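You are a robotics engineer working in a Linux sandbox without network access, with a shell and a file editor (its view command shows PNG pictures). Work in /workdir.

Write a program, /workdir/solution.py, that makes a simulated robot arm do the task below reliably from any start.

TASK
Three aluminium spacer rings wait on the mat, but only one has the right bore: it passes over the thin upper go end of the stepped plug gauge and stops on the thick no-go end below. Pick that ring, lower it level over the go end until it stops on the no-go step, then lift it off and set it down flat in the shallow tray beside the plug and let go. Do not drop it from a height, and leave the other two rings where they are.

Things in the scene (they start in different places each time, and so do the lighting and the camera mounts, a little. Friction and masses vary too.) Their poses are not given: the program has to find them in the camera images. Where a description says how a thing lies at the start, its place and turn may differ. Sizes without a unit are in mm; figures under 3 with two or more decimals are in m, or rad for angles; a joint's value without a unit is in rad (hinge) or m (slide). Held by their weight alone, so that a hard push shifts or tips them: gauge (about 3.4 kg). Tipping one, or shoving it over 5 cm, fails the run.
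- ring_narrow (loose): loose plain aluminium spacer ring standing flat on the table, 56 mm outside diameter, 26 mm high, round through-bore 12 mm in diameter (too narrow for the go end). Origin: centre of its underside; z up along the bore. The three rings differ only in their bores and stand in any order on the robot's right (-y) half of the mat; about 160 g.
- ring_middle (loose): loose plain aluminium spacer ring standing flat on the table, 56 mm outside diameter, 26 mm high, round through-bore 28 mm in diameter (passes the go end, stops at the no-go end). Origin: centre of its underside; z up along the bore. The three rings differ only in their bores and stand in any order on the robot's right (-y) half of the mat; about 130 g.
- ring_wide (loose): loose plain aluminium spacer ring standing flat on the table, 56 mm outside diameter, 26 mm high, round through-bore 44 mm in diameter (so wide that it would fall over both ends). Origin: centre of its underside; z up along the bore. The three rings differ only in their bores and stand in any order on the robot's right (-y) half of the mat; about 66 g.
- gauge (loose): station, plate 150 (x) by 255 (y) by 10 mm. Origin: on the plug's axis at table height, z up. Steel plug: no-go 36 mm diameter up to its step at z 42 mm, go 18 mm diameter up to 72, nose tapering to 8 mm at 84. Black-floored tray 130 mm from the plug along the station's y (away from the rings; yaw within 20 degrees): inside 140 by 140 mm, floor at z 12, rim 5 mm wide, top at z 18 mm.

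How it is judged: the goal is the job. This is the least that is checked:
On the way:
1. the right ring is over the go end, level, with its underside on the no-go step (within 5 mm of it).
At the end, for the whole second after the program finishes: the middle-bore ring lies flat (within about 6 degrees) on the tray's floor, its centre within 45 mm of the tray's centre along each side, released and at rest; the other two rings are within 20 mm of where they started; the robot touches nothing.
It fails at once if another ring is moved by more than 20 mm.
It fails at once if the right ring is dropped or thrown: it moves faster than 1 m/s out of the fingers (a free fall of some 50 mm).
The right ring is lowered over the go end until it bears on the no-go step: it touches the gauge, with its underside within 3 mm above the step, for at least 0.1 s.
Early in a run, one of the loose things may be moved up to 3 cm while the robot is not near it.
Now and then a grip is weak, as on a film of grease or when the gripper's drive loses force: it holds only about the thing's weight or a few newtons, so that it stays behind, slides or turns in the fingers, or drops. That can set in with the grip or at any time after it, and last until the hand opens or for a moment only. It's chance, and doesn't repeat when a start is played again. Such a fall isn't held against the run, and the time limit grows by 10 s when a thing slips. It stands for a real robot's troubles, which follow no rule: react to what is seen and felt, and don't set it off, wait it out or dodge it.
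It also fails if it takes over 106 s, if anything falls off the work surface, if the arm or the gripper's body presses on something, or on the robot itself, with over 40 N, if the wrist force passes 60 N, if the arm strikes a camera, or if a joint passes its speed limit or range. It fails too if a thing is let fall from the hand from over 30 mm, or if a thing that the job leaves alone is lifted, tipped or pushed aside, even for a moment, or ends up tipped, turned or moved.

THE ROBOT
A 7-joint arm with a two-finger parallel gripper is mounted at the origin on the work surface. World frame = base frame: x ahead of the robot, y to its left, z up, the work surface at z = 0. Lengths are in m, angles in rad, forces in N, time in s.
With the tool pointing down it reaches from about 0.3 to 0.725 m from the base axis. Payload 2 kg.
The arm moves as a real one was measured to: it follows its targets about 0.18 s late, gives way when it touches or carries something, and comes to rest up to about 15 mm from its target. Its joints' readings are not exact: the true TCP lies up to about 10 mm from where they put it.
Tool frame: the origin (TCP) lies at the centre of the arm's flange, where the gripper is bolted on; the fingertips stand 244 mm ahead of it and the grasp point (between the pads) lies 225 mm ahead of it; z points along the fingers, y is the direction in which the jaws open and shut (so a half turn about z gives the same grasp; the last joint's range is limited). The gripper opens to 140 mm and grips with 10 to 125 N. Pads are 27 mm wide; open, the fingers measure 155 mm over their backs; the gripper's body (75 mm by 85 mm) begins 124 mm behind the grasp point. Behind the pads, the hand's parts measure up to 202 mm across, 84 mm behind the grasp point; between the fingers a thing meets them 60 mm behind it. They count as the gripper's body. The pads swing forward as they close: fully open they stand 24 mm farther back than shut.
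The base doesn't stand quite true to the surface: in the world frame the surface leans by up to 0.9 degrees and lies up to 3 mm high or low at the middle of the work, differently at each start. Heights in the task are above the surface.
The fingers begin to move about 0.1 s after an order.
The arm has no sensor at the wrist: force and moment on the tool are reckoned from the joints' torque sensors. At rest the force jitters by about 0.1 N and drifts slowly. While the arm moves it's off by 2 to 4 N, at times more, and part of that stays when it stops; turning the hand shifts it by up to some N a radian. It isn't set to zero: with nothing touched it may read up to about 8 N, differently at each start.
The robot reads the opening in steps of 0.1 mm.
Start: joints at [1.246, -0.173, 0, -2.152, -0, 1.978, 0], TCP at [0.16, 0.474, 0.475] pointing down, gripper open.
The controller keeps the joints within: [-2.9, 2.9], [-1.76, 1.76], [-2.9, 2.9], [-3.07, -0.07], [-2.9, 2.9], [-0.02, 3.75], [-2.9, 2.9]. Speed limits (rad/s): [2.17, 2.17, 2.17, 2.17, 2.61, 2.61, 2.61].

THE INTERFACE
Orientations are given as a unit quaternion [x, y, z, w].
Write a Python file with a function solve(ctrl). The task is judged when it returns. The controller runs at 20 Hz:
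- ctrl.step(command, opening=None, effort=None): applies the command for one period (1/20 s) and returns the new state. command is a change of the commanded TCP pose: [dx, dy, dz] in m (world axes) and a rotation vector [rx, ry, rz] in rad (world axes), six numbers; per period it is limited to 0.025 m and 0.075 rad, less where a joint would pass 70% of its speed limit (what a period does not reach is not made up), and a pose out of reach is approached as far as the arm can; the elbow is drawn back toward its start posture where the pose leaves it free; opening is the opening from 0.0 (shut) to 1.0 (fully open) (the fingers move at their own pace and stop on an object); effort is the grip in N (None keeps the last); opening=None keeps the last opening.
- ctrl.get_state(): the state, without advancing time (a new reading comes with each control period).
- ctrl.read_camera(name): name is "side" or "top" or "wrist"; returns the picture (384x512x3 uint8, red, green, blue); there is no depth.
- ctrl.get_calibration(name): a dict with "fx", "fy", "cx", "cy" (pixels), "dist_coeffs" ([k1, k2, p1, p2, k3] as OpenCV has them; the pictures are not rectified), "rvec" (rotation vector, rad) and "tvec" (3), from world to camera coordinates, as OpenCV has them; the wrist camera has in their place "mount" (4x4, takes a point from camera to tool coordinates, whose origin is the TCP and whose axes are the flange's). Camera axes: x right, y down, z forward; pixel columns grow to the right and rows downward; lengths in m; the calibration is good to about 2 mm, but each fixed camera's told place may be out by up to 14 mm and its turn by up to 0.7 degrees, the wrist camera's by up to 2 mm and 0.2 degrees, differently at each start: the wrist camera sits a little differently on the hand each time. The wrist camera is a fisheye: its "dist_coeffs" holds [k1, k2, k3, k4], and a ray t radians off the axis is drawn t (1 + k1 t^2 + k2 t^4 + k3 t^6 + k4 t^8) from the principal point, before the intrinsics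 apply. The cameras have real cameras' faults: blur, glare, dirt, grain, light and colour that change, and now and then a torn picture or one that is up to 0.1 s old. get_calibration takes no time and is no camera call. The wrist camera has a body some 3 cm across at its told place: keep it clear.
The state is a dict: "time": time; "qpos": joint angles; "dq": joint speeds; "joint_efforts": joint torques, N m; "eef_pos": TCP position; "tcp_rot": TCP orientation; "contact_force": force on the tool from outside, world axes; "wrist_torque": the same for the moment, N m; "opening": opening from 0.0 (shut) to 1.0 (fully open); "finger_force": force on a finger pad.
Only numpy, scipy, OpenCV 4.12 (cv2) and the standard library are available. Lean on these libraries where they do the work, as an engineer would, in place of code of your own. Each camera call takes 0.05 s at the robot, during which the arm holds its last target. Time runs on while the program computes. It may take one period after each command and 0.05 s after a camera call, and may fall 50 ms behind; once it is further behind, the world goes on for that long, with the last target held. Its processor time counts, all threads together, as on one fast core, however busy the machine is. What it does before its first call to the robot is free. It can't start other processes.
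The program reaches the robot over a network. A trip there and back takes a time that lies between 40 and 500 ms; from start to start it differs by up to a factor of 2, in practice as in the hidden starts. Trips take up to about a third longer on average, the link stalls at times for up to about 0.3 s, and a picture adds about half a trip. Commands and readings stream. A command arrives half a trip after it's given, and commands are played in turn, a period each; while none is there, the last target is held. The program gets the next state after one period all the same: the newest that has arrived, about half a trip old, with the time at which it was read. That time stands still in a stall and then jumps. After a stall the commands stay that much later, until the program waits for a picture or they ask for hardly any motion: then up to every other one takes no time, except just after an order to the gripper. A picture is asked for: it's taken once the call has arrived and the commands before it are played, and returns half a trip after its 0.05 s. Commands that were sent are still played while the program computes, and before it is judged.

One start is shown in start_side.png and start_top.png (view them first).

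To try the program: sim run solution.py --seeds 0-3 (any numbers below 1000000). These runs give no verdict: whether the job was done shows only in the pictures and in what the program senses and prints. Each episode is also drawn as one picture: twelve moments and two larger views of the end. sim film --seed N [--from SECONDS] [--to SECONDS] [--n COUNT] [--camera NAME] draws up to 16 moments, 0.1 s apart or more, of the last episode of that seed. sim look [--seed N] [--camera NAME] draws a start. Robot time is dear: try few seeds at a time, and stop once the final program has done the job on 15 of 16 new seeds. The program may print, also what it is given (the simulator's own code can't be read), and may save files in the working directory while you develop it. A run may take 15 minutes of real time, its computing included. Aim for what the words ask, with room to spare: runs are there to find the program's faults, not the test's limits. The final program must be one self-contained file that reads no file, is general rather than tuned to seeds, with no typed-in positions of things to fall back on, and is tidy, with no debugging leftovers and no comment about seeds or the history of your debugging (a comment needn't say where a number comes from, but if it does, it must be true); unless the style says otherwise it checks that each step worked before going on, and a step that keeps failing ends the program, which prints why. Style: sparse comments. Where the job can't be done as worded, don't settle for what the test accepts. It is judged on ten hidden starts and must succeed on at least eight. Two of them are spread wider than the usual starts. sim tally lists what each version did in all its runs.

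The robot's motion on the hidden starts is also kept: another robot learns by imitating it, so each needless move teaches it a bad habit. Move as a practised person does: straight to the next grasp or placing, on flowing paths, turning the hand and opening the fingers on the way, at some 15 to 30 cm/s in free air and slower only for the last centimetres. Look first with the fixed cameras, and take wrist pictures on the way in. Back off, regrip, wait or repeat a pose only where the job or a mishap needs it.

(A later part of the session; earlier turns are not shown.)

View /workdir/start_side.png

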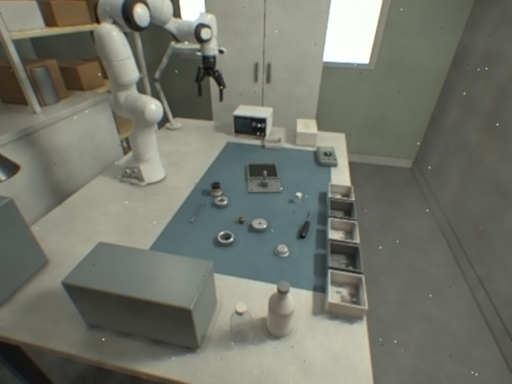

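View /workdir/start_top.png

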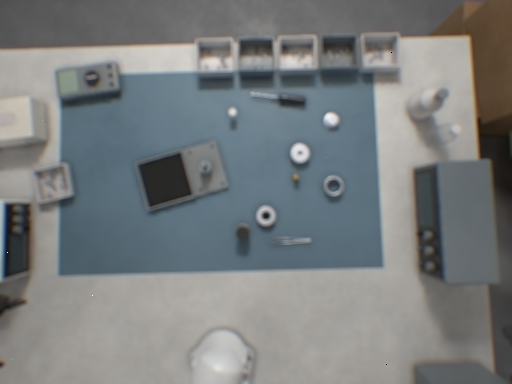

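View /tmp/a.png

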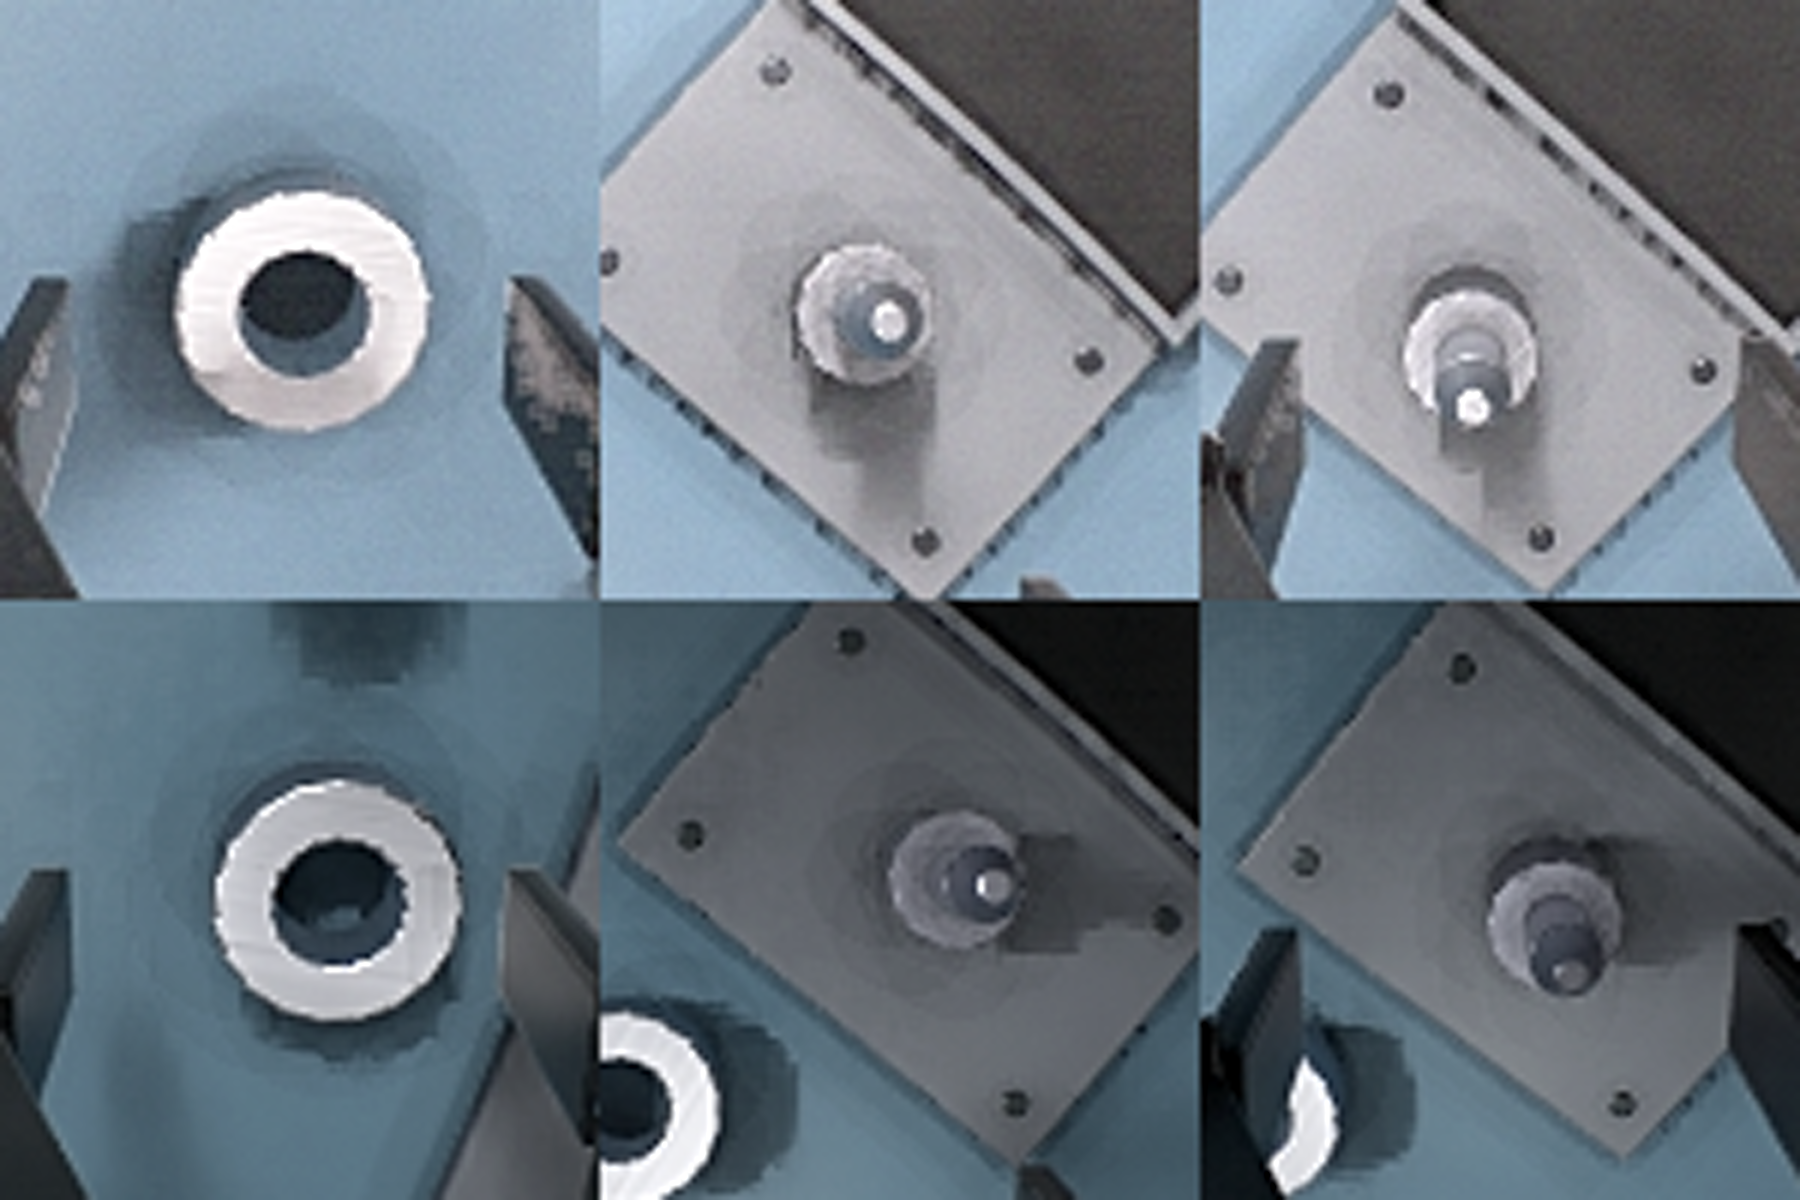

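```bash
cd /workdir; cat > dev/kin.py <<'E'
import numpy as np
from scipy.spatial.transform import Rotation as Rot
DH=[(0,.333,0),(0,0,-1),(0,.316,1),(.0825,0,1),(-.0825,.384,-1),(0,0,1),(.088,.107,1)]
def fk(q):
    T=np.eye(4); ax=[];o=[]
    for (a,d,s),t in zip(DH,q):
        ca,sa=(1,0) if s==0 else (0,s); c,n=np.cos(t),np.sin(t)
        T=T@np.array([[c,-n,0,a],[n*ca,c*ca,-sa,-sa*d],[n*sa,c*sa,ca,ca*d],[0,0,0,1]]); ax.append(T[:3,2]);o.append(T[:3,3])
    ax=np.array(ax);o=np.array(o)
    return T,np.vstack([np.cross(ax,T[:3,3]-o).T,ax.T])
Q0=np.array([1.246,-0.173,0,-2.152,0,1.978,0])
def track(log,gain):
    q=Q0.copy(); out=[]
    for p,qt,s in log:
        for it in range(3):
            T,J=fk(q); e=np.r_[p-T[:3,3],(Rot.from_quat(qt)*Rot.from_matrix(T[:3,:3]).inv()).as_rotvec()]
            Jp=np.linalg.pinv(J); q=q+Jp@e+(gain*(np.eye(7)-Jp@J)@(Q0-q) if it==0 else 0)
        out.append(q)
    return np.array(out)
E
python3 - <<'E'
import sys; sys.path.insert(0,'dev')
from kin import *
import pickle,cv2
np.set_printoptions(precision=1,suppress=True,linewidth=200)
def plot(ys,name,H=130,W=1800):
    im=np.full((H*len(ys),W,3),255,np.uint8)
    for k,cur in enumerate(ys):
        lo=min(c.min() for c in cur);hi=max(c.max() for c in cur)
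        for c,col in zip(cur,[(255,0,0),(0,0,255),(0,150,0)]):
            pts=np.c_[np.linspace(0,W,len(c)),H*(k+1)-5-(c-lo)/(hi-lo+1e-9)*(H-10)]
            cv2.polylines(im,[pts.astype(np.int32)],False,col,1,cv2.LINE_AA)
        cv2.putText(im,'%.3f..%.3f'%(lo,hi),(5,H*k+15),0,.5,(0,0,0))
    cv2.imwrite(name,im)
for k in(0,1):
    d=pickle.load(open(f'data/m{k}.pkl','rb')); log=d['log']
    q=np.array([s['qpos'] for _,_,s in log]); T,J=fk(q[100]); print((T[:3,3]-log[100][2]['eef_pos'])*1e3,(Rot.from_matrix(T[:3,:3])*Rot.from_quat(log[100][2]['tcp_rot']).inv()).as_rotvec())
    for g in(0,.02,.05,.1,.3):
        qt=track(log,g); print(g); 
        for i in(60,110,140,160,200,240,280,320,386,416): print('  ',i,(q[i]-qt[i])*1e3, q[i].round(3).tolist() if g==0 else '')
E
```

```text
[-0. -0. -0.] [-0.  0.  0.]
0
   60 [-260.9  -44.8  291.9  -23.9  -91.5   27.1   73.4] [0.38, 0.198, -0.35, -1.85, 0.068, 2.043, -0.283]
   110 [-544.1 -108.2  582.2  -22.2 -208.8   18.9  162. ] [-0.352, 0.169, -0.329, -2.065, 0.062, 2.217, -0.7]
   140 [-620.8 -110.   652.9    3.8 -328.    30.1  240.1] [-0.49, 0.278, -0.186, -2.078, 0.062, 2.339, -0.7]
   160 [-676.1 -111.2  715.   -14.6 -294.2   57.9  213.7] [-0.526, 0.247, -0.146, -2.078, 0.061, 2.328, -0.7]
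   200 [-735.8 -125.2  779.   -27.5 -321.    64.   212.2] [-0.591, 0.247, -0.074, -2.072, 0.043, 2.327, -0.7]
   240 [-776.8 -110.7  817.    -8.8 -322.1   55.2  213.5] [-0.627, 0.247, -0.044, -2.072, 0.033, 2.326, -0.7]
   280 [-800.4  -98.7  838.3    5.5 -318.5   48.   209.6] [-0.636, 0.247, -0.027, -2.072, 0.028, 2.325, -0.691]
   320 [-797.  -110.8  838.4   -9.1 -329.7   54.7  222.7] [-0.647, 0.247, -0.023, -2.072, 0.025, 2.325, -0.691]
   386 [-907.6 -147.9  993.3  -37.8 -365.6   62.3  227.8] [-0.181, 0.243, 0.105, -1.929, -0.012, 2.179, 1.115]
   416 [-883.5 -134.3  963.5  -31.6 -348.1   55.9  217.9] [-0.044, 0.243, 0.097, -1.929, -0.012, 2.179, 1.246]
0.02
   60 [-212.6  -36.7  238.1  -23.4  -74.8   25.2   62.4] 
   110 [-449.6  -79.   479.3  -19.9 -160.8   10.4  129.2] 
   140 [-495.5  -64.9  518.6    9.2 -242.2   10.4  182.7] 
   160 [-531.1  -62.4  558.5   -9.5 -204.2   39.   153.3] 
   200 [-578.7  -72.   608.4  -21.8 -221.9   42.8  146. ] 
   240 [-613.6  -57.3  641.1   -3.3 -222.5   34.6  146.5] 
   280 [-636.6  -46.4  662.6   10.8 -221.1   28.4  143.8] 
   320 [-635.5  -57.7  664.3   -3.6 -231.    34.3  156.4] 
   386 [-718.2  -80.5  774.9  -31.5 -249.1   37.5  152.1] 
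   416 [-687.9  -70.2  740.1  -25.9 -234.1   33.1  143.6] 
0.05
   60 [-175.3  -31.1  196.8  -23.1  -62.7   23.9   54.3] 
   110 [-416.8  -70.8  444.   -19.4 -146.3    8.2  119.3] 
   140 [-463.8  -56.   485.    10.2 -223.1    6.8  169.9] 
   160 [-512.4  -57.5  538.6   -9.  -194.2   37.3  146.5] 
   200 [-571.2  -70.1  600.4  -21.7 -217.9   42.1  143.3] 
   240 [-612.6  -57.   640.1   -3.3 -222.    34.5  146.2] 
   280 [-638.2  -46.8  664.3   10.8 -221.9   28.5  144.4] 
   320 [-634.7  -57.5  663.4   -3.6 -230.6   34.2  156.1] 
   386 [-732.4  -84.2  790.9  -31.9 -256.5   38.8  156.9] 
   416 [-696.3  -72.2  749.6  -26.  -238.2   33.8  146.3] 
0.1
   60 [-153.1  -28.1  172.4  -23.   -55.8   23.3   49.7] 
   110 [-403.3  -67.7  429.5  -19.1 -140.6    7.3  115.4] 
   140 [-453.8  -53.4  474.5   10.5 -217.4    5.7  166. ] 
   160 [-512.2  -57.5  538.4   -9.  -194.1   37.2  146.4] 
   200 [-570.5  -69.9  599.6  -21.6 -217.5   42.   143. ] 
   240 [-613.4  -57.2  640.8   -3.3 -222.4   34.6  146.4] 
   280 [-639.   -47.   665.2   10.7 -222.3   28.6  144.7] 
   320 [-634.   -57.3  662.7   -3.6 -230.2   34.1  155.8] 
   386 [-732.8  -84.3  791.3  -31.9 -256.7   38.8  157.1] 
   416 [-696.8  -72.3  750.   -26.  -238.4   33.8  146.4] 
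0.3
   60 [-145.3  -27.1  163.8  -22.9  -53.4   23.1   48.1] 
   110 [-399.4  -66.8  425.3  -19.1 -139.     7.1  114.3] 
   140 [-451.3  -52.7  471.8   10.5 -215.9    5.4  165. ] 
   160 [-513.   -57.7  539.2   -9.  -194.5   37.3  146.7] 
   200 [-570.2  -69.8  599.4  -21.6 -217.3   42.   142.9] 
   240 [-613.6  -57.2  641.1   -3.3 -222.5   34.6  146.5] 
   280 [-639.2  -47.   665.4   10.7 -222.4   28.6  144.8] 
   320 [-633.8  -57.2  662.5   -3.6 -230.1   34.1  155.8] 
   386 [-731.7  -84.   790.1  -31.8 -256.1   38.7  156.7] 
   416 [-696.9  -72.4  750.2  -26.  -238.5   33.8  146.5] 
[-0. -0. -0.] [-0. -0. -0.]
0
   60 [-254.5   -9.5  256.7  -17.4  -11.7    2.6   26.3] [0.478, -0.061, -0.331, -2.154, -0.045, 2.096, -0.112]
   110 [-483.3   60.4  479.8   36.3   67.3  -18.4  -71.5] [0.128, -0.071, -0.202, -2.364, -0.043, 2.276, -0.064]
   140 [-572.4    6.2  572.9   17.   -32.5  -19.2   18.3] [0.051, 0.017, -0.125, -2.433, -0.022, 2.439, -0.064]
   160 [-591.5   19.6  593.    -1.7    6.6   19.6  -10.6] [0.032, -0.01, -0.105, -2.429, -0.022, 2.424, -0.064]
   200 [-639.4   -0.6  640.5  -13.4  -12.7   19.2    2.6] [-0.015, -0.01, -0.058, -2.421, -0.022, 2.42, -0.064]
   240 [-660.6   20.   661.9    6.2    7.    12.3  -11.1] [-0.037, -0.01, -0.036, -2.421, -0.022, 2.416, -0.064]
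   280 [-671.7   21.2  672.     7.5    8.5   11.8  -23.8] [-0.043, -0.01, -0.02, -2.421, -0.021, 2.416, -0.064]
   320 [-676.5   20.3  678.4    6.1    7.8   12.3  -11.1] [-0.053, -0.01, -0.02, -2.421, -0.021, 2.416, -0.064]
   386 [-661.2  -17.8  658.   -22.4  -27.6   17.3   -4.4] [-0.06, -0.001, 0.041, -2.256, -0.015, 2.264, 1.172]
   416 [-631.7  -19.3  631.6  -22.6  -36.3   17.4    4.8] [0.046, 0.012, 0.088, -2.239, -0.015, 2.261, 1.326]
0.02
   60 [-242.6   -9.9  245.   -17.4  -12.6    2.6   26.9] 
   110 [-462.9   58.3  459.6   36.4   62.8  -18.8  -68.2] 
   140 [-544.4    6.5  545.    17.   -31.9  -19.2   17.9] 
   160 [-560.9   18.8  562.4   -1.7    4.9   19.6   -9.3] 
   200 [-605.3   -0.9  606.3  -13.4  -13.3   19.2    3.1] 
   240 [-625.3   19.1  626.6    6.2    5.    12.2   -9.6] 
   280 [-636.3   20.3  636.5    7.5    6.4   11.8  -22.2] 
   320 [-640.9   19.4  642.7    6.1    5.7   12.3   -9.6] 
   386 [-652.8  -17.7  649.6  -22.4  -27.3   17.3   -4.5] 
   416 [-639.8  -19.4  639.8  -22.6  -36.7   17.4    5.1] 
0.05
   60 [-233.8  -10.2  236.2  -17.4  -13.2    2.6   27.4] 
   110 [-458.    57.8  454.7   36.4   61.8  -18.8  -67.4] 
   140 [-537.7    6.5  538.3   17.   -31.8  -19.2   17.8] 
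   160 [-556.    18.7  557.5   -1.7    4.6   19.5   -9.1] 
   200 [-602.5   -0.9  603.5  -13.4  -13.4   19.2    3.1] 
   240 [-624.4   19.1  625.7    6.2    4.9   12.2   -9.6] 
   280 [-636.    20.3  636.2    7.5    6.4   11.8  -22.2] 
   320 [-640.8   19.4  642.6    6.1    5.7   12.3   -9.6] 
   386 [-670.3  -17.9  667.1  -22.4  -27.8   17.3   -4.2] 
   416 [-656.5  -19.8  656.6  -22.6  -37.5   17.4    5.7] 
0.1
   60 [-228.3  -10.4  230.9  -17.4  -13.6    2.6   27.6] 
   110 [-457.1   57.8  453.9   36.4   61.6  -18.9  -67.3] 
   140 [-534.8    6.5  535.3   17.   -31.7  -19.2   17.8] 
   160 [-555.5   18.7  556.9   -1.7    4.6   19.5   -9.1] 
   200 [-602.1   -0.9  603.1  -13.4  -13.4   19.2    3.1] 
   240 [-624.7   19.1  625.9    6.2    4.9   12.2   -9.6] 
   280 [-636.    20.3  636.3    7.5    6.4   11.8  -22.2] 
   320 [-640.8   19.4  642.6    6.1    5.7   12.3   -9.6] 
   386 [-680.2  -18.   677.1  -22.4  -28.1   17.3   -4. ] 
   416 [-661.5  -19.9  661.6  -22.6  -37.7   17.4    5.8] 
0.3
   60 [-225.9  -10.4  228.5  -17.4  -13.7    2.5   27.8] 
   110 [-456.8   57.7  453.6   36.4   61.5  -18.9  -67.2] 
   140 [-533.2    6.6  533.8   17.   -31.7  -19.2   17.7] 
   160 [-555.8   18.7  557.3   -1.7    4.6   19.5   -9.1] 
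   200 [-601.9   -0.9  602.9  -13.4  -13.4   19.2    3.1] 
   240 [-624.8   19.1  626.1    6.2    4.9   12.2   -9.6] 
   280 [-636.    20.3  636.3    7.5    6.4   11.8  -22.2] 
   320 [-640.7   19.4  642.6    6.1    5.7   12.3   -9.6] 
   386 [-683.9  -18.1  680.8  -22.4  -28.2   17.4   -4. ] 
   416 [-663.1  -19.9  663.2  -22.6  -37.8   17.4    5.9]
```

```bash
cd /workdir; cat >> dev/kin.py <<'E'
import cv2
def plot(ys,name,H=130,W=1800):
    im=np.full((H*len(ys),W,3),255,np.uint8)
    for k,cur in enumerate(ys):
        lo=min(c.min() for c in cur);hi=max(c.max() for c in cur)
        y0=int(H*(k+1)-5-(0-lo)/(hi-lo+1e-9)*(H-10))
        if lo<0<hi: cv2.line(im,(0,y0),(W,y0),(200,200,200))
        cv2.line(im,(0,H*k),(W,H*k),(0,0,0))
        for c,col in zip(cur,[(255,0,0),(0,0,255),(0,150,0)]):
            pts=np.c_[np.linspace(0,W,len(c)),H*(k+1)-5-(c-lo)/(hi-lo+1e-9)*(H-10)]
            cv2.polylines(im,[pts.astype(np.int32)],False,col,1,cv2.LINE_AA)
        cv2.putText(im,'%.4f..%.4f'%(lo,hi),(5,H*k+15),0,.5,(0,0,0))
    cv2.imwrite(name,im)
def track3(log,gain):
    q=Q0.copy(); out=[]
    for p,qt,s in log:
        for it in range(3):
            T,J=fk(q); e=np.r_[p-T[:3,3],(Rot.from_quat(qt)*Rot.from_matrix(T[:3,:3]).inv()).as_rotvec()]
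            Jp=np.linalg.pinv(J); z=np.zeros(7); z[2]=-q[2]
            q=q+Jp@e+(gain*(np.eye(7)-Jp@J)@z if it==0 else 0)
        out.append(q)
    return np.array(out)
E
python3 - <<'E'
import sys; sys.path.insert(0,'dev')
from kin import *
import pickle,cv2
np.set_printoptions(precision=1,suppress=True,linewidth=200)
for k in(0,1):
    d=pickle.load(open(f'data/m{k}.pkl','rb')); log=d['log']
    q=np.array([s['qpos'] for _,_,s in log])
    for g in(.03,.04,.05,.06,.08):
        qt=track3(log,g); print(g); 
        for i in(60,110,140,160,200,240,280,320,386,416): print('  ',i,(q[i]-qt[i])*1e3)
E
```

```text
0.03
   60 [-17.8 -13.8  24.5 -22.2 -17.   20.2  23.8]
   110 [-45.1 -18.   52.8 -16.  -25.3  -4.5  35.9]
   140 [-46.9   7.1  52.1  16.9 -27.2 -16.8  36.6]
   160 [-29.5   5.2  34.6  -3.3   2.6  16.8  12.3]
   200 [-21.9  -4.2  25.4 -15.5   9.4  19.9 -11.1]
   240 [-10.7   9.   13.2   2.7  14.2  13.1 -15.2]
   280 [ -1.3  18.8   3.3  16.5  18.2   8.  -20.2]
   320 [  6.6   9.4  -4.2   2.5  19.   12.5 -14.4]
   386 [-12.8 -16.7  10.4 -26.4  16.8  18.  -24. ]
   416 [ -5.2 -13.2   2.3 -21.3  16.8  16.  -23. ]
0.04
   60 [ 39.   -9.5 -37.1 -22.   -2.   19.3  13.8]
   110 [ 40.2 -12.5 -35.9 -15.7  -3.7  -5.6  21. ]
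   140 [ 31.   11.3 -27.9  17.4   3.3 -18.3  15.7]
   160 [ 40.5   7.7 -37.7  -3.1  26.1  16.1  -3.9]
   200 [ 27.5  -3.3 -25.7 -15.4  26.5  19.6 -22.8]
   240 [ 22.    9.3 -20.6   2.8  25.1  13.  -22.6]
   280 [ 19.2  18.9 -17.8  16.5  24.7   7.9 -24.7]
   320 [ 19.1   9.4 -17.1   2.5  23.1  12.5 -17.2]
   386 [-21.4 -16.5  19.6 -26.4  14.   17.9 -22.2]
   416 [-20.9 -12.8  19.2 -21.3  11.6  15.9 -19.5]
0.05
   60 [ 86.5  -6.6 -88.4 -21.8  10.1  18.7   5.8]
   110 [101.8  -9.5 -99.9 -15.5  11.2  -6.2  10.7]
   140 [ 81.   13.1 -79.3  17.5  22.5 -18.9   2.5]
   160 [ 81.5   8.5 -80.1  -3.   39.8  15.8 -13.3]
   200 [ 51.4  -3.1 -50.5 -15.4  34.8  19.6 -28.5]
   240 [ 35.2   9.4 -34.2   2.8  29.4  13.  -25.6]
   280 [ 26.   18.9 -24.8  16.5  26.8   7.9 -26.2]
   320 [ 22.6   9.4 -20.7   2.5  24.3  12.5 -18. ]
   386 [-31.9 -16.2  31.  -26.4  10.5  17.9 -19.8]
   416 [-34.9 -12.6  34.1 -21.3   7.   15.8 -16.5]
0.06
   60 [ 126.2   -4.7 -131.2  -21.7   19.9   18.3   -0.8]
   110 [ 147.    -7.8 -146.7  -15.4   21.8   -6.6    3.3]
   140 [ 113.5   13.9 -112.7   17.6   34.9  -19.1   -6. ]
   160 [ 105.9    8.8 -105.3   -3.    47.9   15.7  -18.8]
   200 [ 63.1  -3.  -62.7 -15.4  38.9  19.6 -31.3]
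   240 [ 40.6   9.4 -39.8   2.8  31.2  13.  -26.8]
   280 [ 28.2  18.9 -27.   16.5  27.5   7.9 -26.6]
   320 [ 23.6   9.4 -21.8   2.5  24.6  12.5 -18.2]
   386 [-41.6 -16.1  41.3 -26.4   7.3  17.8 -17.7]
   416 [-46.  -12.4  46.  -21.3   3.4  15.8 -14.1]
0.08
   60 [ 186.9   -2.3 -196.7  -21.6   34.7   17.9  -10.7]
   110 [ 206.3   -6.2 -208.1  -15.3   35.5   -6.9   -6.1]
   140 [ 149.8   14.4 -149.9   17.7   48.7  -19.3  -15.4]
   160 [ 129.8    9.  -130.    -3.    55.8   15.7  -24.3]
   200 [ 71.9  -3.  -71.8 -15.4  42.   19.6 -33.4]
   240 [ 43.8   9.4 -43.2   2.8  32.2  13.  -27.5]
   280 [ 29.   18.9 -27.9  16.5  27.8   7.9 -26.8]
   320 [ 24.1   9.4 -22.3   2.5  24.7  12.5 -18.3]
   386 [-57.2 -15.8  58.  -26.3   2.1  17.8 -14.3]
   416 [-61.4 -12.2  62.5 -21.3  -1.6  15.7 -10.7]
0.03
   60 [-18.3 -15.4  23.7 -17.4 -26.4   2.3  37.2]
   110 [-32.7  34.   32.5  37.4 -10.7 -22.4 -13.5]
   140 [-25.    8.6  25.9  17.  -23.9 -19.3  12.1]
   160 [ -5.4  12.7   6.5  -1.6 -18.2  19.3   7.5]
   200 [ -2.   -2.9   2.9 -13.4 -21.3  19.2   8.9]
   240 [  3.7  12.9  -2.9   6.2 -20.9  12.    9.2]
   280 [  5.4  14.   -5.7   7.6 -21.   11.5  -2.3]
   320 [  9.3  13.1  -8.    6.2 -21.1  12.1  10. ]
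   386 [-11.2 -14.8   6.6 -22.4 -14.9  17.3 -13.6]
   416 [-14.4 -14.8  11.7 -22.5 -12.8  17.3 -12.2]
0.04
   60 [ 37.1 -16.2 -30.9 -17.3 -29.4   2.3  39.4]
   110 [ 33.9  32.6 -33.8  37.4 -20.1 -22.6  -6.5]
   140 [ 33.2   8.6 -32.2  17.  -23.2 -19.3  11.6]
   160 [ 44.2  12.6 -43.2  -1.6 -19.9  19.3   8.7]
   200 [ 31.4  -2.9 -30.5 -13.4 -21.7  19.2   9.2]
   240 [ 24.7  12.9 -23.9   6.2 -21.6  12.    9.8]
   280 [ 17.7  14.  -17.9   7.6 -21.4  11.5  -2. ]
   320 [ 16.7  13.1 -15.4   6.2 -21.3  12.1  10.2]
   386 [-13.8 -14.8   9.3 -22.4 -14.9  17.3 -13.6]
   416 [-24.2 -14.8  21.6 -22.5 -13.1  17.3 -11.9]
0.05
   60 [ 83.7 -16.8 -77.  -17.3 -31.9   2.2  41.3]
   110 [ 79.7  31.9 -79.3  37.4 -26.5 -22.6  -1.8]
   140 [ 68.1   8.6 -67.1  17.  -22.8 -19.3  11.3]
   160 [ 71.2  12.6 -70.2  -1.6 -20.8  19.3   9.4]
   200 [ 46.3  -2.9 -45.4 -13.4 -21.9  19.2   9.3]
   240 [ 32.4  12.9 -31.7   6.2 -21.9  12.   10. ]
   280 [ 21.   14.  -21.3   7.6 -21.5  11.5  -1.9]
   320 [ 18.5  13.1 -17.2   6.2 -21.4  12.1  10.2]
   386 [-18.  -14.8  13.5 -22.4 -15.   17.3 -13.5]
   416 [-33.5 -14.8  30.9 -22.5 -13.5  17.3 -11.7]
0.06
   60 [ 123.1  -17.2 -115.9  -17.3  -34.     2.2   42.8]
   110 [ 111.5   31.6 -110.9   37.4  -30.8  -22.7    1.5]
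   140 [ 89.3   8.6 -88.3  17.  -22.5 -19.3  11.1]
   160 [ 86.2  12.6 -85.2  -1.6 -21.3  19.3   9.8]
   200 [ 53.1  -2.9 -52.2 -13.4 -21.9  19.2   9.3]
   240 [ 35.3  12.9 -34.5   6.2 -22.   12.   10. ]
   280 [ 21.8  14.  -22.1   7.6 -21.6  11.5  -1.9]
   320 [ 19.1  13.1 -17.7   6.2 -21.4  12.1  10.2]
   386 [-22.  -14.8  17.5 -22.4 -15.1  17.3 -13.5]
   416 [-41.2 -14.8  38.7 -22.5 -13.7  17.3 -11.5]
0.08
   60 [ 184.3  -17.7 -176.4  -17.3  -37.1    2.2   45.1]
   110 [ 149.6   31.3 -148.8   37.5  -36.1  -22.7    5.4]
   140 [ 110.6    8.6 -109.5   17.   -22.2  -19.3   10.9]
   160 [ 99.3  12.6 -98.3  -1.6 -21.8  19.3  10.1]
   200 [ 57.6  -2.9 -56.7 -13.4 -22.   19.2   9.4]
   240 [ 36.8  12.9 -36.    6.2 -22.   12.   10.1]
   280 [ 21.7  14.  -22.    7.6 -21.6  11.5  -1.9]
   320 [ 19.4  13.1 -18.1   6.2 -21.4  12.1  10.2]
   386 [-28.4 -14.8  23.9 -22.4 -15.2  17.3 -13.4]
   416 [-53.1 -14.8  50.6 -22.5 -14.1  17.3 -11.2]
```

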